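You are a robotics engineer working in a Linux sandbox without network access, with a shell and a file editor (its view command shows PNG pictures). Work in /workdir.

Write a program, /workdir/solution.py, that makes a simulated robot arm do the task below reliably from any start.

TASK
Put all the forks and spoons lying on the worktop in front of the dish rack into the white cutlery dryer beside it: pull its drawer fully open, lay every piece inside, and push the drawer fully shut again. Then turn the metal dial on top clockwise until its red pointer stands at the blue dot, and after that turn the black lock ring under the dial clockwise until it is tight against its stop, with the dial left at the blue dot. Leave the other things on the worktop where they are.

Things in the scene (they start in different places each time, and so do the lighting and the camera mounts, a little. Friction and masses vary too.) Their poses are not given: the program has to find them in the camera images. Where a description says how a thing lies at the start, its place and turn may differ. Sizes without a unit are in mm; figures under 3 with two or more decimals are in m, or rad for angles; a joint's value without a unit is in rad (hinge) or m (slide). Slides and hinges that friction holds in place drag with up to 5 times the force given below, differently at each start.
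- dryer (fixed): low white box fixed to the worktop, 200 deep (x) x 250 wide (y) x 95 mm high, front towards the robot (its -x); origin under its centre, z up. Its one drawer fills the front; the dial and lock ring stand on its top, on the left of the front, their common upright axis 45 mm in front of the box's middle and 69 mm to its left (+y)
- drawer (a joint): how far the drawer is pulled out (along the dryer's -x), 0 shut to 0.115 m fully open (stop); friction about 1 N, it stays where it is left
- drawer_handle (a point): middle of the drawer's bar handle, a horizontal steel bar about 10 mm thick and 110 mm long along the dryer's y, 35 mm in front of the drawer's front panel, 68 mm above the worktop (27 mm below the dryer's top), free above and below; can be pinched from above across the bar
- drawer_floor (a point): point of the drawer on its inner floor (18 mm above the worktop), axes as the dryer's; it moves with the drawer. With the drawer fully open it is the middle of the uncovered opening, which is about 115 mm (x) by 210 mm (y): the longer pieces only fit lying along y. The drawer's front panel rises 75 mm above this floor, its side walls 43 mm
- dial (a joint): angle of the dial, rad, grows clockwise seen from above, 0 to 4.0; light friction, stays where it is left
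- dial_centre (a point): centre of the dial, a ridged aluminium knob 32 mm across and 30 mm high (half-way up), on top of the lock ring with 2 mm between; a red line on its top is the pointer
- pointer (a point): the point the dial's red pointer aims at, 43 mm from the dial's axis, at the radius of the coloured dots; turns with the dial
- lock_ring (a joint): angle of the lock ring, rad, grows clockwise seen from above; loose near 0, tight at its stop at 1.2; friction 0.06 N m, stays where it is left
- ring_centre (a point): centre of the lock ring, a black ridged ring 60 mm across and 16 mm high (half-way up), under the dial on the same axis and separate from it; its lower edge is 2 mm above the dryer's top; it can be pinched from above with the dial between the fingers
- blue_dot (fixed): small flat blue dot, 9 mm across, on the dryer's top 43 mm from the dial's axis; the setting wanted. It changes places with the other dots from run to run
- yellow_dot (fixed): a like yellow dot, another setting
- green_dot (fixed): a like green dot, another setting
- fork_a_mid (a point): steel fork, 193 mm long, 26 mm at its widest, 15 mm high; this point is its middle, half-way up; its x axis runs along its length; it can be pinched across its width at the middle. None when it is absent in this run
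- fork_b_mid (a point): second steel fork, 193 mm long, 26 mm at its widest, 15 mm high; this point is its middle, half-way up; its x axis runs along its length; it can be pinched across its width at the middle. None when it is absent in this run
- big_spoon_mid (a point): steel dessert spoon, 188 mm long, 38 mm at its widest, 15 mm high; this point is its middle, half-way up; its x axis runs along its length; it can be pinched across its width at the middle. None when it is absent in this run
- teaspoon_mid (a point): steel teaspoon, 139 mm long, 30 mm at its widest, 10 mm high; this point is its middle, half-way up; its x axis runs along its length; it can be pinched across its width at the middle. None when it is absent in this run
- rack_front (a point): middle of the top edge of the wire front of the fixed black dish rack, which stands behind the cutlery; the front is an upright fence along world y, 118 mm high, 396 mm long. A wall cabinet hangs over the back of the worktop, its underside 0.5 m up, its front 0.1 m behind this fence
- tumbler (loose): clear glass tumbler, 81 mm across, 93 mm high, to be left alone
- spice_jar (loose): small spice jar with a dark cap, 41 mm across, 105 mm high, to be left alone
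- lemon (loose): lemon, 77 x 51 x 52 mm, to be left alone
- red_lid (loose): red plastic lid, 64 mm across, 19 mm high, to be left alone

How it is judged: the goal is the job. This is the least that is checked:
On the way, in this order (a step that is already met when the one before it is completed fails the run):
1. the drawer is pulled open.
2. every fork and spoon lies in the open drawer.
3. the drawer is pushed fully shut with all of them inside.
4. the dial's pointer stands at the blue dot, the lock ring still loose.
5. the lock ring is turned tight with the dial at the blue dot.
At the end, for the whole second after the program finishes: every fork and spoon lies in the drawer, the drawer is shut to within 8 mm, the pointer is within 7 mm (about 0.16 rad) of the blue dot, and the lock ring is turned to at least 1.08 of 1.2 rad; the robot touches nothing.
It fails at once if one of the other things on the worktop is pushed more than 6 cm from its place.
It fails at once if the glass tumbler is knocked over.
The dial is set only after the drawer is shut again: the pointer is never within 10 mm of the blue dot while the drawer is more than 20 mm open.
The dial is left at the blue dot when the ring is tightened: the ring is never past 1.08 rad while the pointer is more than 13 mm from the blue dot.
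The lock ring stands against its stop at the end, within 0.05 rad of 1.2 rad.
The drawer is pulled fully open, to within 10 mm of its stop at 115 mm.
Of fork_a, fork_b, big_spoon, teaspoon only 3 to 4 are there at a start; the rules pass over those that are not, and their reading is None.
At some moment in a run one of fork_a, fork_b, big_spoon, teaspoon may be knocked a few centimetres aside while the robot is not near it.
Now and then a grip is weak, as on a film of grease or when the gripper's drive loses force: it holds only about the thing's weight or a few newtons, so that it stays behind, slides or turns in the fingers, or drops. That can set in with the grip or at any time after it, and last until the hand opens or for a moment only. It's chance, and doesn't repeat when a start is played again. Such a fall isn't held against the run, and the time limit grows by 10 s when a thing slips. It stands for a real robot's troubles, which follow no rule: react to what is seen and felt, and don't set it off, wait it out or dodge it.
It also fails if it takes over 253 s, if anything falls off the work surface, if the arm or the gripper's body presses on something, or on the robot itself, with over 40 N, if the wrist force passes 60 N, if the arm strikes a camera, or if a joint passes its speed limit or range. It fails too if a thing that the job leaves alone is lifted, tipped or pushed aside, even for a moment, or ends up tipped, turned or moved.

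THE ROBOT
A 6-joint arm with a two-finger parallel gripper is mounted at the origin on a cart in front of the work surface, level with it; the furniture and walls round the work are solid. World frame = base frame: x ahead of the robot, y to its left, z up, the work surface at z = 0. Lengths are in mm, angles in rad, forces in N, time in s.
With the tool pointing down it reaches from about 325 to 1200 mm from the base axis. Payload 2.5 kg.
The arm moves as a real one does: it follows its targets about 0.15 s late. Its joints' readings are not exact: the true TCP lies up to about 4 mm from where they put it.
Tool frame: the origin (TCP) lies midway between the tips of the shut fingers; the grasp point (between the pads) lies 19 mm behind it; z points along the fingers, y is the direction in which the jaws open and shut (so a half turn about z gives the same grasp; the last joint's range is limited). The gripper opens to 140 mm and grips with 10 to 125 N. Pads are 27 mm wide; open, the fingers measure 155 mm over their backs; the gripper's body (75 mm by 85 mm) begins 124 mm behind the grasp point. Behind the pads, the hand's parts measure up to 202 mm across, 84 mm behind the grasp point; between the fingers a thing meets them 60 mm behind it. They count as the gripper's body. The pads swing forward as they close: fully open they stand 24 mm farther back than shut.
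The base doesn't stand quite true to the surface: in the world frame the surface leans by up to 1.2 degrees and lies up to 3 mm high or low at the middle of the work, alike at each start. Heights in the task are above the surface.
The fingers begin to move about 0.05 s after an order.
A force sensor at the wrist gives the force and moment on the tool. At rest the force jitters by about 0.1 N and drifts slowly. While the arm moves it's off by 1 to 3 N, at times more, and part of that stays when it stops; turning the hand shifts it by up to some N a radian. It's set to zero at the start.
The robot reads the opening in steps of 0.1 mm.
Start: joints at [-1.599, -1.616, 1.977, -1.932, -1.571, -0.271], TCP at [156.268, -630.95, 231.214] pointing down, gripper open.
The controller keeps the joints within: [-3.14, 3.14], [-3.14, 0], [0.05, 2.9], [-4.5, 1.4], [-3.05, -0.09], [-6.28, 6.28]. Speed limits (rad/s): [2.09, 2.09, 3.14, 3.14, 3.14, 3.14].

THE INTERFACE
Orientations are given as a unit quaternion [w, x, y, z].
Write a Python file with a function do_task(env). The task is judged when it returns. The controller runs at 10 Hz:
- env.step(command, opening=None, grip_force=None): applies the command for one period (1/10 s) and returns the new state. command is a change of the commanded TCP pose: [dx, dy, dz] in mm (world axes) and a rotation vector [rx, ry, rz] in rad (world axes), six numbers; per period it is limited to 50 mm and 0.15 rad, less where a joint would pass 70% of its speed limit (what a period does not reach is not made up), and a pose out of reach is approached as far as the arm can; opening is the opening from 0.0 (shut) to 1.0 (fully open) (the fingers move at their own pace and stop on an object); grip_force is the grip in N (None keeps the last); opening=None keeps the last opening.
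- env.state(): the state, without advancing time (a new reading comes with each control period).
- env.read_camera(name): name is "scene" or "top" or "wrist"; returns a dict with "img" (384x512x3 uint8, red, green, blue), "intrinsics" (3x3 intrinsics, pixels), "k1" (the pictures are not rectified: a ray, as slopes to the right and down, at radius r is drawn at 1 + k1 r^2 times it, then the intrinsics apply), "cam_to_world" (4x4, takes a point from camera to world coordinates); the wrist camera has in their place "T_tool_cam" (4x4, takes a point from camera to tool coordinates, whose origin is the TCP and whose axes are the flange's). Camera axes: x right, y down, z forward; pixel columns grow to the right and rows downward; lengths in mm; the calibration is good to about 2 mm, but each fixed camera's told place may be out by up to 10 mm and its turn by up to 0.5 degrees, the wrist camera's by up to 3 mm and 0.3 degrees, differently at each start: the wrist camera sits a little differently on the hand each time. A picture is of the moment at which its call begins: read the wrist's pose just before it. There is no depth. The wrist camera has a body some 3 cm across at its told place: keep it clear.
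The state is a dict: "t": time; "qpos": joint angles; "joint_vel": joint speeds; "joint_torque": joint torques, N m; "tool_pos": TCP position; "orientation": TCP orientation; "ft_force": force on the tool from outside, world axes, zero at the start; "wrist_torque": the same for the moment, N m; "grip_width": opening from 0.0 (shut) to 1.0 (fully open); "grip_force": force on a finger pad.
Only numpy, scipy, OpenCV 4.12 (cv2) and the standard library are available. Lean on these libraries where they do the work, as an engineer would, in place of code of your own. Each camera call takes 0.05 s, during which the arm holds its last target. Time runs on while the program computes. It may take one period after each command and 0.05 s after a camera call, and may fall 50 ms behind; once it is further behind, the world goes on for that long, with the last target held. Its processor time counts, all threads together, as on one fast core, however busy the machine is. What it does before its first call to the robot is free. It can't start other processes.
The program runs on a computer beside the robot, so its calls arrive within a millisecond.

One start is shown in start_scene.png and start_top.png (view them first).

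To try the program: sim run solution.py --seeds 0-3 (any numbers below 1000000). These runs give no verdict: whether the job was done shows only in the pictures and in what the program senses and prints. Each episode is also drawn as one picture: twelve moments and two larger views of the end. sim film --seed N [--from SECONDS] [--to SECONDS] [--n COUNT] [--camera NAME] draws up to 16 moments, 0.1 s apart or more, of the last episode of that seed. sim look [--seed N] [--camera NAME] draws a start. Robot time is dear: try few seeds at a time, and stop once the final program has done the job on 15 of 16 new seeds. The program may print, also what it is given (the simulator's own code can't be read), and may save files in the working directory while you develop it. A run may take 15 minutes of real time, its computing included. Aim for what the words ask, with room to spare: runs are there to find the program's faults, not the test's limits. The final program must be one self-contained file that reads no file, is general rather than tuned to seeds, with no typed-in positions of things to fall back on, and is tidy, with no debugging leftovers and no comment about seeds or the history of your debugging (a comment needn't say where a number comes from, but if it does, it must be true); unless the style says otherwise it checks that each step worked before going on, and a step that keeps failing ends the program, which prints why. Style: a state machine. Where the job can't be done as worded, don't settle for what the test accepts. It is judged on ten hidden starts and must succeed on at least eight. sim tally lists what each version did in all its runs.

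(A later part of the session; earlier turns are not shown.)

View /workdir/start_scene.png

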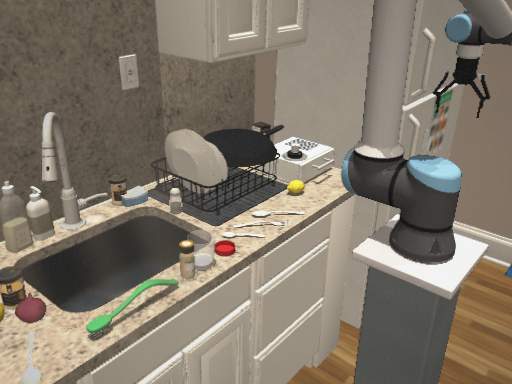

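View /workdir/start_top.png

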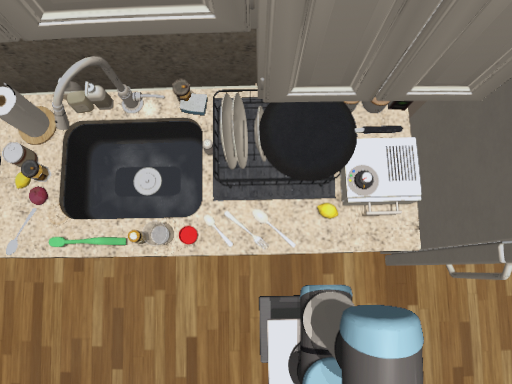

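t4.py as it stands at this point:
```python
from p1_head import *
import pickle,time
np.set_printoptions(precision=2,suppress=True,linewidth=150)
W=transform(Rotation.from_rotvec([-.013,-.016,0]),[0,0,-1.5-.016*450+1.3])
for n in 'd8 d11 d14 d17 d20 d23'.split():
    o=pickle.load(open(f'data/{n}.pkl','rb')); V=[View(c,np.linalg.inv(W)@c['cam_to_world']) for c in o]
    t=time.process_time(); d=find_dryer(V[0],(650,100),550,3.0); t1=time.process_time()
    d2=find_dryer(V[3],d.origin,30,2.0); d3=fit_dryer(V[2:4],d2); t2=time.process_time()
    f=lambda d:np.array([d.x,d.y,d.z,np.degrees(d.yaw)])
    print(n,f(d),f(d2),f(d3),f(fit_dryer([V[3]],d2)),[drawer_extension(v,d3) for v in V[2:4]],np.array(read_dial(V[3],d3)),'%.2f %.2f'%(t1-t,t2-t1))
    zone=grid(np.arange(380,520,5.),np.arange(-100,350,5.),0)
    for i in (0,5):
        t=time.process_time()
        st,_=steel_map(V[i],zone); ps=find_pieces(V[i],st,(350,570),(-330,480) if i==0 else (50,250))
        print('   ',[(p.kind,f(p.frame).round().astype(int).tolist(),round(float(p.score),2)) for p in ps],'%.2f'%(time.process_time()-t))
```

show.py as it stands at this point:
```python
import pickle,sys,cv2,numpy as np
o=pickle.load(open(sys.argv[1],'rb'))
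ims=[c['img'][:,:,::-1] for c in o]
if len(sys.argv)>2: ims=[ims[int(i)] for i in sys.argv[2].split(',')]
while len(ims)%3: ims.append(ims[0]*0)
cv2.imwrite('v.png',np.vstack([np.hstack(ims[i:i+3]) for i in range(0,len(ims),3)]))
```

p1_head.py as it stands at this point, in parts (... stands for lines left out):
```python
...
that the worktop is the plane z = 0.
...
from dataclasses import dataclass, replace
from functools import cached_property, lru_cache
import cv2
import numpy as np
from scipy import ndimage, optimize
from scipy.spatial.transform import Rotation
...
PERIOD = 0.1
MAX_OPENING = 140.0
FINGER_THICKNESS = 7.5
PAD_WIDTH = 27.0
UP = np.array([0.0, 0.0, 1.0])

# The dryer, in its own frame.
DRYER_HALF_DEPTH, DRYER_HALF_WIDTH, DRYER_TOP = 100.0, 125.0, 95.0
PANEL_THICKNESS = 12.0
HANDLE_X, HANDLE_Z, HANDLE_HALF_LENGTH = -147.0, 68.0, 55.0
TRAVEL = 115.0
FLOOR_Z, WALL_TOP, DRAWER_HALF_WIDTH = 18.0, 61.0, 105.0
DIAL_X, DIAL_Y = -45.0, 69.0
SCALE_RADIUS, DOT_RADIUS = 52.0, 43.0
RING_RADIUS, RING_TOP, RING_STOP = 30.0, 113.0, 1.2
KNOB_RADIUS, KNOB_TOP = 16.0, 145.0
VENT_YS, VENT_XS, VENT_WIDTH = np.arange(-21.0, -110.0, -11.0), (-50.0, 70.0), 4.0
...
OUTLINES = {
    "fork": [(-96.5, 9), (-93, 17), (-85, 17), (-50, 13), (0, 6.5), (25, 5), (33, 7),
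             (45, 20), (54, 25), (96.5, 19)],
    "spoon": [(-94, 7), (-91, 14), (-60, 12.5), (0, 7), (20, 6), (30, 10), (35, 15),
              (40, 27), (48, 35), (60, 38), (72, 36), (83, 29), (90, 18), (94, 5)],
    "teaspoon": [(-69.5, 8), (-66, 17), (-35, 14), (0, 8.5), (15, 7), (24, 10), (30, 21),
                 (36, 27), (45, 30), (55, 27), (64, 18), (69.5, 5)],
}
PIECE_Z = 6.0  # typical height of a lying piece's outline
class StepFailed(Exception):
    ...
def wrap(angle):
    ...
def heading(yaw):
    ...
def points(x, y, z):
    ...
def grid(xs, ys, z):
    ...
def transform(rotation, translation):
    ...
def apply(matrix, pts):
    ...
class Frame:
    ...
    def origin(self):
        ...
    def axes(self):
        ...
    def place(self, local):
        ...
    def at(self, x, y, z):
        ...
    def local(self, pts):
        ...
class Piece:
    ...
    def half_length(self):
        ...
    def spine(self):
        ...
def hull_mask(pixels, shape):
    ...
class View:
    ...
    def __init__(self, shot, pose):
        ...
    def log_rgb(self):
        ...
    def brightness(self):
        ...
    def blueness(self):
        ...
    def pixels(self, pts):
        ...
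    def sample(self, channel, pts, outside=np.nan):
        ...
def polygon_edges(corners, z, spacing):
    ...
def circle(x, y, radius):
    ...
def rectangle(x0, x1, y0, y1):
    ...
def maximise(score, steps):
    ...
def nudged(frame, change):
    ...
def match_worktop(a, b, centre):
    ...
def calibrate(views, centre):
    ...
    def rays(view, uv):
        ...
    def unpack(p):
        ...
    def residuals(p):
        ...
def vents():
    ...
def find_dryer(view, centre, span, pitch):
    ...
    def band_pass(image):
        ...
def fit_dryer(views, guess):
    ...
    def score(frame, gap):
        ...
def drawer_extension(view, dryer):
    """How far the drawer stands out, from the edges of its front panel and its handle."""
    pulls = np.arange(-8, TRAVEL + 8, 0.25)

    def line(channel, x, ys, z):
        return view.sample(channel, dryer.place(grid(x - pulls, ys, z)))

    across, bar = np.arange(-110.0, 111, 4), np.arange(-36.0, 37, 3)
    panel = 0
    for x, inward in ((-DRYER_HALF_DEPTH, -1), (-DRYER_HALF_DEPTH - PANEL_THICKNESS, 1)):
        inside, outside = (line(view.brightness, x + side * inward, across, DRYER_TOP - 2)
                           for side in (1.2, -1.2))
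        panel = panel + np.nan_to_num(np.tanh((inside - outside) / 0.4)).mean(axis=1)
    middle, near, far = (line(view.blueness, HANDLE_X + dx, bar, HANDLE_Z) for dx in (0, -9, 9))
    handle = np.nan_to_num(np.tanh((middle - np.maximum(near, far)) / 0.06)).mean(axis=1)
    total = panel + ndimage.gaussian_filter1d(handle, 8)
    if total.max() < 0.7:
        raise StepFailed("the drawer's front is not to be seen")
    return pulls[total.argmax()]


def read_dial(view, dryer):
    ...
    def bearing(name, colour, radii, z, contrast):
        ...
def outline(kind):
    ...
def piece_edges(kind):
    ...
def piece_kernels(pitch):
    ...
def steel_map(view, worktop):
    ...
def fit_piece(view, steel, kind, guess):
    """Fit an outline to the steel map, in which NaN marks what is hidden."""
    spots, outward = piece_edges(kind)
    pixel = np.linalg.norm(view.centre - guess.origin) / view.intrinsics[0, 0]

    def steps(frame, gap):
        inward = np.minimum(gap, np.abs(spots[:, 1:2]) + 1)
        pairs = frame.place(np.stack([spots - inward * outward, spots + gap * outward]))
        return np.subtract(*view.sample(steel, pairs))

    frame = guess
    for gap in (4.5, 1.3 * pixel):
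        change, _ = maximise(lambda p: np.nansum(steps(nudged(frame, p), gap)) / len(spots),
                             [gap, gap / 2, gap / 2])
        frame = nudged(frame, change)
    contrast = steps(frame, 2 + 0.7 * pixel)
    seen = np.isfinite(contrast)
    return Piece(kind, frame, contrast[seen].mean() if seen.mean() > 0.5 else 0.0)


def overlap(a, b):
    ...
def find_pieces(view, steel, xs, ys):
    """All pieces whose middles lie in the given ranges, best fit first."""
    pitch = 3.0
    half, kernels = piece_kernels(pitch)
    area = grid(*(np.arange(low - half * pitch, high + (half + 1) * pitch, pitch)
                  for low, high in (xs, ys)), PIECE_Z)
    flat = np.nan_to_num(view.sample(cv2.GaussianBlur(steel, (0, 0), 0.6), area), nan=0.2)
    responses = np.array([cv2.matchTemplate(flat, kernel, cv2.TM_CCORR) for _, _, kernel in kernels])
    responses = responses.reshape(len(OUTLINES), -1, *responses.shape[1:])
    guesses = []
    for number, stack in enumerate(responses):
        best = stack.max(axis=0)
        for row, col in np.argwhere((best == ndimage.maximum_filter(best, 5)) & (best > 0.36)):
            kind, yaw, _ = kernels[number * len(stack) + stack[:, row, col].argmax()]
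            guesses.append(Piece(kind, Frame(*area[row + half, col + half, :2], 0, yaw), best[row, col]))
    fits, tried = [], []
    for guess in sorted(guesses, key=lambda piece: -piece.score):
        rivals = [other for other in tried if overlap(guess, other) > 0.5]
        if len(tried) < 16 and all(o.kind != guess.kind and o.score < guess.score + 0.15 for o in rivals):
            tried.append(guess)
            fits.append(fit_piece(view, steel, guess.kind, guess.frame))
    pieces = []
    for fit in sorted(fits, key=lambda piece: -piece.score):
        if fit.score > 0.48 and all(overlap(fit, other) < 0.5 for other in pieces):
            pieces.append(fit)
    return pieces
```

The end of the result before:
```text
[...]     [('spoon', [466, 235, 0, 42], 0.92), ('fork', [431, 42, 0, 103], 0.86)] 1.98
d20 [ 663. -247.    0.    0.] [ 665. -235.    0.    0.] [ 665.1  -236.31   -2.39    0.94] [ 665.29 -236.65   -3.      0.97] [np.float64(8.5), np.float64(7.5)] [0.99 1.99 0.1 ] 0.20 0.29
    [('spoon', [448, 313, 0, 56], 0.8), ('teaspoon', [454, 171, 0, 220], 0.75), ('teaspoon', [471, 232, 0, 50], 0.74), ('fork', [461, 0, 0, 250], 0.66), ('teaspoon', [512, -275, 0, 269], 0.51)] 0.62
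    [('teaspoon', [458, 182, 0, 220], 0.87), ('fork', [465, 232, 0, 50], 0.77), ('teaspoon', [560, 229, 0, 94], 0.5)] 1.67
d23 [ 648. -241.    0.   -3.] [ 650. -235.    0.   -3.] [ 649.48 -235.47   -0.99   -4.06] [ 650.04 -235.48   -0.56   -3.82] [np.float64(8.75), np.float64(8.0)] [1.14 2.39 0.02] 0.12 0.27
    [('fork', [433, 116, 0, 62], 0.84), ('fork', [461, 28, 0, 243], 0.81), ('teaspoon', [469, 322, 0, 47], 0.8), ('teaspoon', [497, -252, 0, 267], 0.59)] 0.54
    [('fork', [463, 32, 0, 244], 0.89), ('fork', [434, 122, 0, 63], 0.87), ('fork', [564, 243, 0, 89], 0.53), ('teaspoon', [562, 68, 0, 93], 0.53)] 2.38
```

```bash
cd /workdir; python3 - <<'E'
s=open('p1_head.py').read()
s=s.replace('''    contrast = steps(frame, 2 + 0.7 * pixel)
    seen = np.isfinite(contrast)
    return Piece(kind, frame, contrast[seen].mean() if seen.mean() > 0.5 else 0.0)
''','''    contrast = steps(frame, 2 + 0.7 * pixel)
    sides = [contrast[side] for side in (spots[:, 1] < 0, spots[:, 1] > 0)]
    if min(np.isfinite(side).mean() for side in sides) < 0.4:
        return Piece(kind, frame, 0.0)
    return Piece(kind, frame, min(np.nanmean(side) for side in sides))
''')
s=s.replace('''        rivals = [other for other in tried if overlap(guess, other) > 0.5]
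        if len(tried) < 16 and all(o.kind != guess.kind and o.score < guess.score + 0.15 for o in rivals):
''','''        if len(tried) < 18 and all(o.kind != guess.kind or overlap(guess, o) < 0.5 for o in tried):
''')
s=s.replace('''    for fit in sorted(fits, key=lambda piece: -piece.score):
        if fit.score > 0.48 and''','''    # A short outline also fits part of a long piece, so length counts in the ranking.
    for fit in sorted(fits, key=lambda piece: -piece.score * piece.half_length ** 0.7):
        if fit.score > 0.42 and''')
open('p1_head.py','w').write(s)
E
python3 t4.py | grep -v '^d'
cat > p2_arm.py <<'E'


# ------------------------------------------------------------------ motion

class Arm:
    """Moves a downward-pointing hand, given by its TCP, its yaw and its lean about the tool's x."""

    def __init__(self, env):
        self.env, self.state = env, env.state()
        self.worktop = np.eye(4)        # worktop frame -> base frame
        self.camera_error = np.eye(4)   # correction of the wrist camera's told place
        self.target = self.base_pose()  # last commanded pose, in the base frame
        self.yaw, self.lean = np.arctan2(self.target[1, 0], self.target[0, 0]), 0.0

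    def base_pose(self):
        turn = Rotation.from_quat(self.state["orientation"], scalar_first=True)
        return transform(turn, self.state["tool_pos"])

    @property
    def pose(self):
        return np.linalg.inv(self.worktop) @ self.base_pose()

    @property
    def position(self):
        return self.pose[:3, 3]

    @property
    def aim(self):
        return apply(np.linalg.inv(self.worktop), self.target[:3, 3])

    @property
    def width(self):
        return self.state["grip_width"] * MAX_OPENING

    @property
    def force(self):
        return np.asarray(self.state["ft_force"], float)

    @property
    def twist(self):
        """Moment on the tool about the upright."""
        return self.state["wrist_torque"][2]

    def step(self, position, yaw=None, lean=None):
        self.yaw = self.yaw if yaw is None else yaw
        self.lean = self.lean if lean is None else lean
        goal = self.worktop @ transform(Rotation.from_euler("ZX", [self.yaw, np.pi + self.lean]), position)
        turn = Rotation.from_matrix(goal[:3, :3] @ self.target[:3, :3].T).as_rotvec()
        self.state = self.env.step(np.r_[goal[:3, 3] - self.target[:3, 3], turn])
        self.target = goal

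    def wait(self, seconds):
        for _ in range(round(seconds / PERIOD)):
            self.step(self.aim)

    def fingers(self, width, force=None):
        """Order an opening, without waiting for it."""
        self.state = self.env.step(np.zeros(6), opening=width / MAX_OPENING, grip_force=force)

    def await_fingers(self):
        self.wait(0.1)
        for _ in range(25):
            before = self.width
            self.wait(0.1)
            if abs(self.width - before) < 0.25:
                return

    def grip(self, force):
        self.fingers(0, force)
        self.await_fingers()

    def release(self, width):
        self.fingers(width)
        self.await_fingers()

    def move(self, position, yaw=None, lean=0.0, speed=330.0, settle=0.3):
        """Move in a straight line; stops and fails if the hand runs into something."""
        start = np.r_[self.aim, self.yaw, self.lean]
        change = np.r_[position, self.yaw if yaw is None else yaw, lean] - start
        distance = np.linalg.norm(change[:3])
        duration = max(1.5 * distance / speed, np.sqrt(6 * distance / 1500),
                       1.5 * np.linalg.norm(change[3:]) / 1.2, 0.2)
        rest = self.force
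        for u in np.linspace(0, 1, int(np.ceil(duration / PERIOD)) + 1)[1:]:
            now = start + change * u * u * (3 - 2 * u)
            behind = self.position
            self.step(now[:3], *now[3:])
            if np.linalg.norm(self.force - rest) > 22:
                self.step(behind)
                self.wait(0.3)
                raise StepFailed("the hand ran into something")
        self.wait(settle)

    def rise(self, height):
        """Go straight up to the height, if the hand is below it."""
        if self.aim[2] < height - 1:
            self.move(np.r_[self.aim[:2], height], lean=self.lean, settle=0)

    def feel(self, direction, distance, limit, speed=10.0, rest=None):
        """Creep on until the force against the motion passes the limit; tells whether it did."""
        rest = self.force if rest is None else rest
        start, lead = self.aim, speed * PERIOD
        for gone in np.r_[np.arange(lead, distance, lead), distance, distance, distance]:
            self.step(start + direction * gone)
            if (rest - self.force) @ direction > limit:
                self.step(start + direction * ((self.position - start) @ direction))
                return True
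        return False

    def look(self, name="wrist"):
        self.state = self.env.state()
        hand, shot = self.base_pose(), self.env.read_camera(name)
        pose = (hand @ shot["T_tool_cam"] @ self.camera_error if name == "wrist"
                else np.asarray(shot["cam_to_world"]))
        return View(shot, np.linalg.inv(self.worktop) @ pose)

    def shift_worktop(self, rise):
        """Raise the worktop's frame, and with it the camera, whose distance from it is known."""
        self.worktop = self.worktop @ transform(Rotation.identity(), UP * rise)
        self.camera_error = transform(Rotation.identity(), -UP * rise) @ self.camera_error
E
cat > p3_probe.py <<'E'

def do_task(env):
    np.set_printoptions(precision=2,suppress=True,linewidth=150)
    a=Arm(env); P=lambda *x: print('%.1f'%a.state['t'],*x)
    d0=find_dryer(a.look('top'),(650,100),550,3.0)
    a.move([150,-380,280],-0.8,settle=0); a.move([300,-220,280],0,settle=0)
    c=np.array([d0.x-195,d0.y+390,0]); V=[]
    for dx,dy,z,yaw in [(-50,-130,170,0),(-30,0,130,0),(0,0,210,np.pi/2),(30,0,150,np.pi)]:
        a.move(c+(dx,dy,z),yaw,settle=.4); V.append(a.look())
    a.camera_error,a.worktop=calibrate(V,c); P(a.camera_error,a.worktop)
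    a.move(d0.at(-170,100,230),np.pi/4,settle=0)
    a.move(d0.at(-180,30,210),d0.yaw,settle=.4); v1=a.look()
    a.move(d0.at(DIAL_X-78,DIAL_Y+19,180),d0.yaw,settle=.4); v2=a.look()
    d=fit_dryer([v1,v2],find_dryer(v2,d0.origin,30,2.0)); e=drawer_extension(v1,d); P(d0,d,e,read_dial(v2,d))
    a.fingers(34)
    a.move(d.at(HANDLE_X-e,0,150),d.yaw+np.pi/2)
    a.move(d.at(HANDLE_X-e,0,HANDLE_Z-12),speed=120); a.look(); f0=a.force; P('f0',f0,a.width)
    a.grip(30); P('grip',a.width,a.force-f0,a.state['grip_force']); a.look()
    a.move(d.at(HANDLE_X-TRAVEL+6,0,HANDLE_Z-12),speed=100); P(a.force-f0)
    P(a.feel(-d.axes[0],14,12,rest=f0),d.local(a.position),a.force-f0,a.width)
    a.release(34); a.rise(170)
    a.move(d.at(-227,19,170),d.yaw,settle=.4); v=a.look(); P(drawer_extension(v,d))
    top=a.look('top'); zone=c+grid(np.arange(-70,70,5.),np.arange(-250,200,5.),0)
    ps=find_pieces(top,steel_map(top,zone)[0],(c[0]-100,c[0]+100),(c[1]-220,c[1]+280)); P(ps)
    for k,p in enumerate(ps[:2]):
        yaw=p.frame.yaw%np.pi; a.fingers(30)
        a.move(p.frame.origin-65*heading(yaw)+160*UP,yaw,settle=.4); v=a.look()
        q=find_pieces(v,steel_map(v,zone)[0],p.frame.x+np.array([-30,30]),p.frame.y+np.array([-30,30]))[0]; P(q)
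        yaw=yaw+wrap(2*(q.frame.yaw-yaw))/2
        a.move(q.frame.origin+60*UP,yaw,settle=0); a.move(q.frame.origin+8*UP,speed=120); f0=a.force
        P(a.feel(-UP,16,4),a.position,a.force-f0)
        a.move(a.aim+1.0*UP,settle=.1); P(a.force-f0); a.look(); a.grip(30); P('w',a.width,a.force-f0); a.look()
        a.move(q.frame.origin+85*UP); a.look(); P('w',a.width)
        a.move(d.at(-177,240,85),d.yaw+np.pi/2); a.look(); 
        a.move(d.at(-177,0,85)); a.look()
        off=(27,-27)[k]; lean=(-1,1)[k]*0.26
        a.move(d.at(-157+off*.5,0,70),lean=lean,settle=0)
        a.move(d.at(-157+off,0,FLOOR_Z+14),lean=lean,speed=100); a.look(); a.look('scene'); f0=a.force
        P(a.feel(-UP,18,4),d.local(a.position),a.force-f0,a.pose[:3,2])
        a.move(a.aim+UP,lean=lean,settle=0); a.release(22); a.look()
        a.move(d.at(-157,0,110),lean=lean,settle=0)
        a.move(d.at(-227,19,170),d.yaw,settle=.4); a.look(); a.look('top')
    a.fingers(34); e=TRAVEL
    a.move(d.at(HANDLE_X-e,0,130),d.yaw+np.pi/2)
    a.move(d.at(HANDLE_X-e,0,HANDLE_Z-12),speed=120); f0=a.force
    a.grip(30); P('grip',a.width,a.force-f0)
    a.move(d.at(HANDLE_X-14,0,HANDLE_Z-12),speed=100); P(a.force-f0)
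    P(a.feel(d.axes[0],22,12,rest=f0),d.local(a.position),a.force-f0,a.width)
    a.release(34); a.rise(180)
    a.move(d.at(-180,30,210),d.yaw,settle=.4); P(drawer_extension(a.look(),d))
E
cat > rec.py <<'E'


import pickle as _pk
class _Rec:
    def __init__(s,env): s.e=env; s.steps=[]; s.shots=[]
    def state(s): return s.e.state()
    def step(s,c,**k):
        r=s.e.step(c,**k); s.steps.append(r); return r
    def read_camera(s,n): return s.e.read_camera(n)
_inner=do_task; _look=Arm.look
def do_task(env):
    r=_Rec(env); key='%d'%(env.read_camera('top')['cam_to_world'][0,3]*100)
    def look(self,name='wrist'):
        v=_look(self,name); r.shots.append(dict(img=v.shot['img'],intrinsics=v.intrinsics,k1=v.k1,cam_to_world=v.pose,t=self.state['t'],name=name,hand=self.pose,dryer=(lambda d:d and (d.x,d.y,d.z,d.yaw))(getattr(getattr(self,'job',None),'dryer',None)))); return v
    Arm.look=look
    try: _inner(r)
    finally:
        _pk.dump(r.shots,open(f'/workdir/data/r{key}.pkl','wb')); _pk.dump(r.steps,open(f'/workdir/data/l{key}.pkl','wb')); print('KEY',key,len(r.shots))
E
cat p1_head.py p2_arm.py p3_probe.py rec.py > probe2.py; sim run probe2.py --seeds 17
```

```text
    [('spoon', [455, 128, 0, 47], 0.86), ('fork', [459, 36, 0, 55], 0.81), ('fork', [462, 322, 0, 32], 0.75), ('teaspoon', [454, 223, 0, 34], 0.82), ('teaspoon', [481, -275, 0, 275], 0.55)] 0.99
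    [('spoon', [456, 134, 0, 48], 0.96), ('fork', [463, 43, 0, 56], 0.87), ('teaspoon', [455, 228, 0, 36], 0.93), ('spoon', [542, 225, 0, 225], 0.47)] 1.88
    [('spoon', [444, 141, 0, 35], 0.86), ('fork', [456, 324, 0, 37], 0.74), ('teaspoon', [423, -80, 0, 300], 0.83), ('teaspoon', [453, -249, 0, 266], 0.6), ('teaspoon', [452, -169, 0, 95], 0.5)] 0.92
    [('spoon', [456, 141, 0, 35], 0.96), ('spoon', [557, 214, 0, 216], 0.59)] 1.75
    [('spoon', [463, 239, 0, 32], 0.88), ('fork', [471, 55, 0, 55], 0.79), ('fork', [469, 329, 0, 33], 0.75), ('teaspoon', [464, 154, 0, 224], 0.82), ('teaspoon', [509, -271, 0, 277], 0.57)] 0.66
    [('spoon', [465, 230, 0, 33], 0.96), ('fork', [475, 47, 0, 55], 0.82), ('teaspoon', [465, 144, 0, 224], 0.95)] 1.89
    [('spoon', [452, 238, 0, 41], 0.84), ('fork', [454, 318, 0, 36], 0.79), ('fork', [418, 47, 0, 102], 0.78), ('teaspoon', [492, -263, 0, 269], 0.55)] 0.60
    [('spoon', [466, 235, 0, 42], 0.91), ('fork', [431, 42, 0, 103], 0.82)] 1.62
    [('spoon', [448, 313, 0, 56], 0.77), ('fork', [461, 0, 0, 250], 0.63), ('fork', [461, 220, 0, 50], 0.63), ('teaspoon', [454, 171, 0, 220], 0.65), ('teaspoon', [512, -275, 0, 269], 0.47)] 0.75
    [('fork', [465, 232, 0, 50], 0.71), ('teaspoon', [458, 182, 0, 220], 0.76)] 1.77
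    [('fork', [433, 116, 0, 62], 0.83), ('fork', [461, 28, 0, 243], 0.8), ('teaspoon', [469, 322, 0, 47], 0.8), ('teaspoon', [497, -252, 0, 267], 0.57)] 0.61
    [('fork', [463, 32, 0, 244], 0.86), ('fork', [434, 122, 0, 63], 0.84)] 1.80
seed 17: stopped at 33.47 s: the force at the wrist passed 60 N (33.47 s, 1.3 s of it while the program computed)
  peaks (forces smoothed over 0.04 s; joint_speed as a share of its limit): {'wrist_N': 63.82, 'joint_speed': 0.41}
  printed:
    10.3 [[ 1.   -0.   -0.   -0.32]
     [ 0.    1.   -0.    3.35]
     [ 0.    0.    1.    0.23]
     [ 0.    0.    0.    1.  ]] [[ 1.    0.   -0.01  0.04]
     [ 0.    1.    0.01 -0.03]
     [ 0.01 -0.01  1.   -6.19]
     [ 0.    0.    0.    1.  ]]
    16.5 Frame(x=np.float64(645.0), y=np.float64(-241.0), z=0, yaw=np.float64(0.0)) Frame(x=np.float64(655.6697350899449), y=np.float64(-246.80349364733593), z=np.float64(-0.1536462760880773), yaw=np.float64(-0.02158992149340648)) 9.5 (np.float64(1.0425711616161606), np.float64(2.3908889530365625), np.float64(0.09507731415943699))
    20.5 f0 [ 0.32 -2.69  0.27] 34.038
    20.9 grip 8.905999999999999 [-0.06  1.6   3.21] 32.42749750614166
    22.7 [2.69 0.88 0.58]
    24.0 True [-266.07    0.03   56.22] [ 25.08  -5.78 -20.45] 8.905999999999999
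    27.4 117.0
    27.5 [Piece(kind='spoon', frame=Frame(x=np.float64(451.7274458356281), y=np.float64(237.98028433105145), z=np.float64(0.0), yaw=np.float64(0.7106544903357)), score=np.float32(0.84955204)), Piece(kind='fork', frame=Frame(x=np.float64(453.9951935962107), y=np.float64(318.445458857052), z=np.float64(0.0), yaw=np.float64(0.6257375758649857)), score=np.float32(0.7973482)), Piece(kind='fork', frame=Frame(x=np.float64(417.8166652924325), y=np.float64(47.364979993713504), z=np.float64(0.0), yaw=np.float64(1.7888494144348672)), score=np.float32(0.7855556))]
    30.3 Piece(kind='spoon', frame=Frame(x=np.float64(463.45802673495024), y=np.float64(233.8112482932123), z=np.float64(0.0), yaw=np.float64(0.7145037417845634)), score=np.float32(0.93924683))
    KEY 33553 12
seed 17 drawn, picture: /workdir/pics/film_12_17.png
1 run
```

```bash
cd /workdir; cat > log.py <<'E'
import pickle,sys,numpy as np
np.set_printoptions(precision=2,suppress=True,linewidth=170)
for s in pickle.load(open(f'data/l{sys.argv[1]}.pkl','rb')):
    if float(sys.argv[2])<=s['t']<=float(sys.argv[3]):
        q=s['orientation']; print('%.2f'%s['t'],s['tool_pos'],'yaw %.3f'%(2*np.arctan2(q[2],q[1])),s['ft_force'],s['wrist_torque'],'w %.1f g %.1f'%(s['grip_width']*140,s['grip_force']))
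E
python3 log.py 33553 20.4 24.8; python3 log.py 33553 32 34; python3 show.py data/r33553.pkl 2,3,4,5,6,7,8,9,11
```

View /workdir/v.png

```text
20.43 [ 498.27 -242.71   59.89] yaw 1.549 [ 0.39 -2.63  0.11] [ 0.13  0.02 -0.09] w 34.0 g 0.0
20.53 [ 498.32 -242.75   59.68] yaw 1.549 [ 0.32 -2.69  0.27] [ 0.13  0.03 -0.09] w 34.0 g 0.0
20.68 [ 498.35 -242.77   59.65] yaw 1.549 [ 0.23 -2.53  0.29] [ 0.12  0.02 -0.09] w 24.0 g 0.0
20.78 [ 498.48 -242.8    59.77] yaw 1.549 [ 0.12 -0.97  3.33] [0.8  0.26 0.01] w 8.9 g 32.3
20.88 [ 498.48 -242.8    59.77] yaw 1.549 [ 0.26 -1.09  3.48] [0.59 0.07 0.  ] w 8.9 g 32.4
21.03 [ 498.39 -242.87   59.79] yaw 1.549 [ 2.7  -1.87  1.19] [ 0.37 -0.76  0.01] w 8.9 g 32.2
21.13 [ 497.52 -242.84   59.78] yaw 1.549 [ 3.75 -2.95  0.07] [ 0.19 -0.99 -0.  ] w 8.9 g 32.1
21.23 [ 494.79 -242.79   59.74] yaw 1.549 [ 3.48 -2.44 -0.14] [ 0.21 -1.03 -0.  ] w 8.9 g 32.1
21.33 [ 490.11 -242.68   59.67] yaw 1.549 [ 3.6  -2.76  0.25] [ 0.22 -1.04 -0.01] w 8.9 g 32.1
21.43 [ 483.72 -242.54   59.57] yaw 1.549 [ 3.41 -2.23 -0.13] [ 0.25 -1.05 -0.01] w 8.9 g 32.1
21.53 [ 475.89 -242.29   59.37] yaw 1.549 [ 3.56 -2.16 -1.28] [ 0.33 -1.05  0.  ] w 8.9 g 32.0
21.63 [ 467.1  -242.08   59.23] yaw 1.549 [ 3.56 -1.62 -1.69] [ 0.43 -1.05  0.01] w 8.9 g 32.0
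21.73 [ 457.63 -241.87   59.09] yaw 1.549 [ 2.56 -1.36 -1.97] [ 0.46 -1.04  0.01] w 8.9 g 32.0
21.83 [ 447.85 -241.65   58.93] yaw 1.549 [ 3.16 -1.25 -2.53] [ 0.48 -1.01  0.  ] w 8.9 g 32.0
21.93 [ 438.09 -241.43   58.79] yaw 1.549 [ 3.38 -1.84 -1.47] [ 0.49 -1.    0.01] w 8.9 g 32.0
22.03 [ 428.73 -241.21   58.64] yaw 1.549 [ 2.64 -1.29 -1.79] [ 0.49 -0.99  0.01] w 8.9 g 32.0
22.13 [ 420.11 -241.03   58.51] yaw 1.549 [ 3.09 -0.99 -1.04] [ 0.49 -0.96  0.01] w 8.9 g 32.0
22.23 [ 412.66 -240.94   58.47] yaw 1.549 [ 2.64 -1.67 -0.12] [ 0.45 -0.92  0.01] w 8.9 g 32.1
22.33 [ 406.58 -240.79   58.37] yaw 1.549 [ 2.45 -1.9   0.53] [ 0.46 -0.88  0.  ] w 8.9 g 32.2
22.43 [ 402.3  -240.69   58.3 ] yaw 1.549 [ 2.62 -1.71  0.64] [ 0.46 -0.84  0.  ] w 8.9 g 32.2
22.53 [ 400.08 -240.67   58.29] yaw 1.549 [ 2.79 -2.14  1.27] [ 0.39 -0.85  0.02] w 8.9 g 32.2
22.63 [ 399.32 -240.66   58.27] yaw 1.549 [ 3.03 -1.88  0.69] [ 0.38 -0.88  0.01] w 8.9 g 32.2
22.73 [ 399.15 -240.65   58.27] yaw 1.549 [ 3.02 -1.81  0.84] [ 0.41 -0.89 -0.  ] w 8.9 g 32.2
22.83 [ 399.03 -240.65   58.27] yaw 1.549 [ 3.15 -1.68  0.71] [ 0.42 -0.94 -0.01] w 8.9 g 32.2
22.93 [ 398.4  -240.63   58.25] yaw 1.549 [ 2.86 -1.76  0.63] [ 0.43 -0.92 -0.02] w 8.9 g 32.2
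23.03 [ 397.5  -240.61   58.24] yaw 1.549 [ 3.04 -1.82  0.66] [ 0.44 -0.9  -0.01] w 8.9 g 32.2
23.13 [ 396.51 -240.59   58.22] yaw 1.549 [ 3.07 -2.    0.75] [ 0.43 -0.9  -0.01] w 8.9 g 32.2
23.23 [ 395.52 -240.58   58.22] yaw 1.549 [ 3.17 -1.94  0.86] [ 0.44 -0.91 -0.01] w 8.9 g 32.2
23.33 [ 394.53 -240.56   58.2 ] yaw 1.549 [ 3.08 -1.65  0.74] [ 0.44 -0.9   0.01] w 8.9 g 32.2
23.43 [ 393.52 -240.53   58.19] yaw 1.549 [ 3.24 -1.66  0.99] [ 0.45 -0.9   0.01] w 8.9 g 32.2
23.53 [ 392.52 -240.51   58.17] yaw 1.549 [ 2.84 -1.92  0.64] [ 0.45 -0.9   0.01] w 8.9 g 32.2
23.63 [ 391.53 -240.49   58.16] yaw 1.549 [ 2.95 -1.85  0.88] [ 0.46 -0.89  0.  ] w 8.9 g 32.2
23.73 [ 390.52 -240.46   58.13] yaw 1.549 [ 3.35 -1.89  0.51] [ 0.47 -0.9   0.01] w 8.9 g 32.2
23.83 [ 389.53 -240.44   58.13] yaw 1.549 [ 2.97 -1.87  0.87] [ 0.48 -0.9   0.  ] w 8.9 g 32.2
23.93 [ 388.99 -240.41   58.19] yaw 1.549 [ 17.49  -5.66 -12.41] [-0.8  -5.99  0.02] w 8.9 g 31.0
24.03 [ 388.81 -240.39   58.24] yaw 1.550 [ 25.4   -8.47 -20.18] [-1.76 -8.68  0.01] w 8.9 g 30.5
24.13 [ 388.73 -240.38   58.05] yaw 1.549 [ 0.01 -2.82  0.05] [ 0.12  0.08 -0.09] w 18.8 g 0.0
24.23 [ 388.84 -240.41   57.99] yaw 1.549 [ 0.33 -2.94  0.49] [ 0.14  0.02 -0.1 ] w 33.9 g 0.0
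24.33 [ 388.96 -240.42   58.01] yaw 1.549 [ 0.24 -2.78  0.48] [ 0.13  0.02 -0.09] w 34.0 g 0.0
24.43 [ 388.89 -240.32   58.46] yaw 1.549 [ 0.12 -2.81 -0.46] [ 0.13  0.03 -0.09] w 34.0 g 0.0
24.53 [ 388.72 -240.15   63.05] yaw 1.549 [ 0.07 -3.15 -1.71] [ 0.14  0.04 -0.09] w 34.0 g 0.0
24.63 [ 388.56 -240.07   75.35] yaw 1.549 [ 0.03 -2.73 -0.6 ] [ 0.13  0.05 -0.09] w 34.0 g 0.0
24.73 [ 388.5  -240.11   94.52] yaw 1.549 [-0.39 -1.93 -0.14] [ 0.12  0.03 -0.08] w 34.0 g 0.0
32.05 [463.15 233.95  12.54] yaw 0.714 [-0.86 -2.5  -0.36] [ 0.12 -0.01 -0.07] w 30.0 g 0.0
32.15 [463.14 233.88   7.93] yaw 0.714 [-0.62 -2.26  0.02] [ 0.11 -0.01 -0.06] w 30.0 g 0.0
32.25 [463.2  233.87   6.37] yaw 0.714 [-0.53 -2.15  0.14] [ 0.09 -0.01 -0.05] w 30.0 g 0.0
32.35 [463.29 233.88   6.05] yaw 0.714 [-0.69 -1.89  0.36] [ 0.1  -0.   -0.05] w 30.0 g 0.0
32.45 [463.36 233.9    5.93] yaw 0.714 [-0.57 -2.12  0.74] [ 0.11 -0.01 -0.04] w 30.0 g 0.0
32.55 [463.38 233.9    5.3 ] yaw 0.714 [-0.83 -2.    0.4 ] [ 0.1  -0.   -0.05] w 30.0 g 0.0
32.65 [463.38 233.88   4.38] yaw 0.714 [-0.67 -1.77  0.5 ] [ 0.1  -0.   -0.05] w 30.0 g 0.0
32.75 [463.42 233.88   3.42] yaw 0.714 [-1.   -2.08  0.67] [ 0.15  0.02 -0.05] w 30.0 g 0.3
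32.85 [463.42 233.86   2.42] yaw 0.714 [-0.52 -2.21  0.56] [ 0.14  0.02 -0.05] w 30.0 g 0.1
32.95 [463.41 233.86   1.4 ] yaw 0.715 [-0.63 -2.24  0.4 ] [ 0.14  0.01 -0.06] w 30.0 g 0.1
33.05 [463.43 233.84   0.41] yaw 0.714 [-0.8  -2.27  0.4 ] [ 0.13  0.01 -0.05] w 30.0 g 0.1
33.15 [463.45 233.84  -0.59] yaw 0.715 [-0.9  -1.96  0.5 ] [ 0.15  0.02 -0.06] w 30.0 g 0.1
33.25 [463.46 233.81  -1.59] yaw 0.714 [-0.4  -2.2   0.17] [ 0.07 -0.02 -0.05] w 30.0 g 0.1
33.35 [463.49 233.8   -2.59] yaw 0.714 [-0.8  -2.59  0.94] [ 0.06 -0.05 -0.05] w 30.0 g 0.3
33.45 [463.77 233.73  -2.97] yaw 0.715 [-32.66 -10.39  66.89] [-2.76 11.4  -0.22] w 30.0 g 33.5
```

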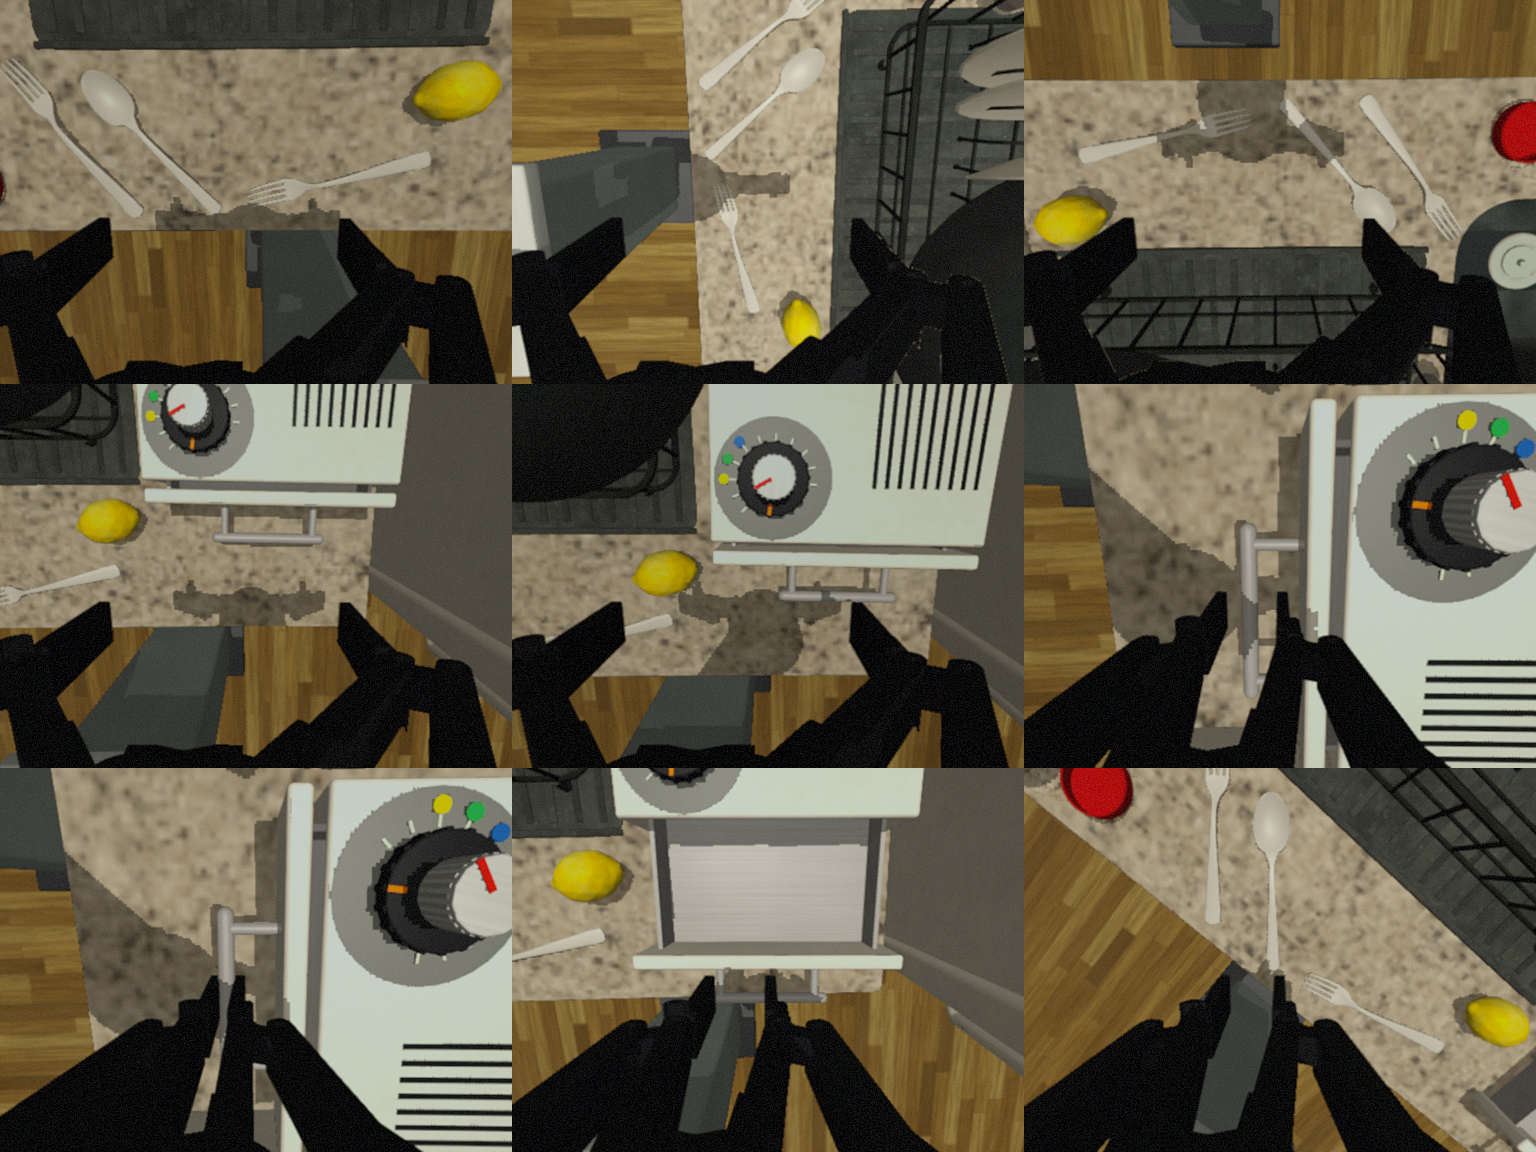

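```bash
cd /workdir; python3 - <<'E'
s=open('p1_head.py').read()
s=s.replace("PANEL_THICKNESS = 12.0\n","PANEL_BACK, PANEL_FRONT = -102.0, -114.0\n").replace("= -147.0, 68","= -149.0, 68")
s=s.replace("((-DRYER_HALF_DEPTH, -1), (-DRYER_HALF_DEPTH - PANEL_THICKNESS, 1))","((PANEL_BACK, -1), (PANEL_FRONT, 1))")
open('p1_head.py','w').write(s)
s=open('p2_arm.py').read()
a=s.index("    def feel("); b=s.index("    def look(")
s=s[:a]+'''    def feel(self, direction, distance, limit, speed, rest=None):
        """Creep on until the force against the motion passes the limit, then back off 1 mm.

        Returns where the TCP met the resistance, or None if it met none.
        """
        rest = self.force if rest is None else rest
        start, lead = self.aim, speed * PERIOD
        for gone in np.r_[np.arange(lead, distance, lead), distance, distance]:
            self.step(start + direction * gone)
            if (rest - self.force) @ direction > limit:
                contact = self.position
                self.step(start + direction * ((contact - start) @ direction - 1.0))
                return contact
        return None

'''+s[b:]
open('p2_arm.py','w').write(s)
s=open('p3_probe.py').read()
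s=s.replace("a.feel(-d.axes[0],14,12,rest=f0)","a.feel(-d.axes[0],14,10,5,rest=f0)").replace("a.feel(d.axes[0],22,12,rest=f0)","a.feel(d.axes[0],10,10,4,rest=f0)").replace("HANDLE_X-14","HANDLE_X-5").replace("TRAVEL+6","TRAVEL+4")
s=s.replace("ps[:2]","ps").replace("origin+8*UP","origin+(5 if k==0 else 3.5)*UP")
s=s.replace('''        P(a.feel(-UP,16,4),a.position,a.force-f0)
        a.move(a.aim+1.0*UP,settle=.1);''','''        t=a.feel(-UP,10,3,1.5); P('touch',t,a.force-f0)
        if k==0: a.shift_worktop(t[2])
        a.wait(.2);''').replace("a.grip(30); P('w'","a.grip(20); P('w'")
s=s.replace("off=(27,-27)[k]; lean=(-1,1)[k]*0.26","off=(27,-27,0)[k]; lean=(-1,1,0)[k]*0.26")
s=s.replace("FLOOR_Z+14","FLOOR_Z+18").replace("a.feel(-UP,18,4)","a.feel(-UP,10,3,3)").replace("-157","-158")
s+='''
    def dl():
        a.rise(175); a.move(d.at(DIAL_X,DIAL_Y,175)-78*heading(.96)+19*heading(.96+np.pi/2),.96,settle=.4); v=a.look(); dd=fit_dryer([v],d); r=np.array(read_dial(v,dd)); P(dd,r); return r
    def stroke(ang,z,w,f,rate):
        a.fingers(w+20); a.move(d.at(DIAL_X,DIAL_Y,165),.96+ang/2,settle=0); a.move(d.at(DIAL_X,DIAL_Y,z),speed=100); f0=a.force; t0=a.twist
        a.grip(f); P('grip',a.width,a.force-f0,a.twist-t0)
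        y0=a.yaw
        for u in np.r_[np.arange(0,ang,rate*.1),[ang]*3]:
            e=a.force-f0; a.step(a.aim+np.clip(0.006*e,-.3,.3),y0-u)
            if abs(a.twist-t0)>0.9 or np.linalg.norm(e)>30: P('stop',u); break
        P('end',a.force-f0,a.twist-t0,d.local(a.aim)); a.release(w+20)
    for _ in range(2):
        r=dl(); stroke(min(.8,r[1]-r[0]),122,32,15,.5)
    r=dl(); stroke(.6,105,60,30,.4)
    r=dl(); stroke(1.2-r[2]+.15,105,60,30,.2)
    dl()
'''
open('p3_probe.py','w').write(s)
E
cat p1_head.py p2_arm.py p3_probe.py rec.py > probe2.py; sim run probe2.py --seeds 17 | sed 's/np.float64//g'
```

```text
seed 17: stopped at 72.03 s: the program stopped with an error, or used up its computing time (72.03 s, 1.68 s of it while the program computed)
  peaks (forces smoothed over 0.04 s; joint_speed as a share of its limit): {'wrist_N': 15.43, 'joint_speed': 0.57}
  printed:
    Traceback (most recent call last):
      File "/workdir/probe2.py", line 663, in do_task
        try: _inner(r)
             ~~~~~~^^^
      File "/workdir/probe2.py", line 608, in do_task
        q=find_pieces(v,steel_map(v,zone)[0],p.frame.x+np.array([-30,30]),p.frame.y+np.array([-30,30]))[0]; P(q)
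          ~~~~~~~~~~~~~~~~~~~~~~~~~~~~~~~~~~~~~~~~~~~~~~~~~~~~~~~~~~~~~~~~~~~~~~~~~~~~~~~~~~~~~~~~~~~~~^^^
    IndexError: list index out of range
    10.4 [[ 1.   -0.   -0.   -0.36]
     [ 0.    1.   -0.    3.4 ]
     [ 0.    0.    1.    0.23]
     [ 0.    0.    0.    1.  ]] [[ 1.    0.   -0.02  0.04]
     [ 0.    1.    0.01 -0.03]
     [ 0.02 -0.01  1.   -6.45]
     [ 0.    0.    0.    1.  ]]
    16.6 Frame(x=(645.0), y=(-241.0), z=0, yaw=(0.0)) Frame(x=(655.7054938754843), y=(-246.77018446074308), z=(-0.1710666790848635), yaw=(-0.021234004037240007)) 7.5 ((1.04647394078095), (2.3936411870251555), (0.09975261226713705))
    20.6 f0 [ 0.16 -2.64  0.23] 34.038
    20.9 grip 8.905999999999999 [-0.29  1.51  3.2 ] 32.43260443210602
    22.9 [2.56 2.13 2.2 ]
    24.4 [ 390.02 -241.1    56.  ] [-265.74    0.08   56.19] [12.4  -0.96 -6.84] 8.905999999999999
    27.8 115.0
    27.9 [Piece(kind='spoon', frame=Frame(x=(451.74264456539487), y=(237.96666942203166), z=(0.0), yaw=(0.7103110912264765)), score=np.float32(0.8488173)), Piece(kind='fork', frame=Frame(x=(453.9846124804085), y=(318.452222914712), z=(0.0), yaw=(0.6258728775245044)), score=np.float32(0.7985566)), Piece(kind='fork', frame=Frame(x=(417.7678523914548), y=(47.409627155747025), z=(0.0), yaw=(1.7882276084940973)), score=np.float32(0.7790338))]
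    30.5 Piece(kind='spoon', frame=Frame(x=(463.4660434908647), y=(233.83022840289107), z=(0.0), yaw=(0.7142483314296348)), score=np.float32(0.9320863))
    36.8 touch [463.55 233.85  -0.69] [-2.    0.09  2.87]
    37.0 [-0.59  0.15 -0.56]
    37.4 w 27.449999999999996 [-0.57  0.3  -0.78]
    38.3 w 27.449999999999996
    46.2 None [-131.04    0.04   26.03] [ 0.22 -0.3  -0.15] [ 0.26 -0.01 -0.97]
    52.6 Piece(kind='fork', frame=Frame(x=(465.7084182348451), y=(314.26891744012903), z=(0.0), yaw=(0.6288749921525602)), score=np.float32(0.4635139))
    55.8 touch [465.94 314.4    2.72] [-0.48  0.66  2.76]
    56.0 [ 0.27  0.09 -1.02]
    56.3 w 26.474 [-1.54 -0.48  6.7 ]
    57.3 w 15.249999999999998
    65.5 None [-185.02    0.03   26.05] [-0.11 -0.32 -0.18] [-0.26  0.01 -0.97]
    KEY 33553 34
seed 17 drawn, picture: /workdir/pics/film_13_17.png
1 run
```

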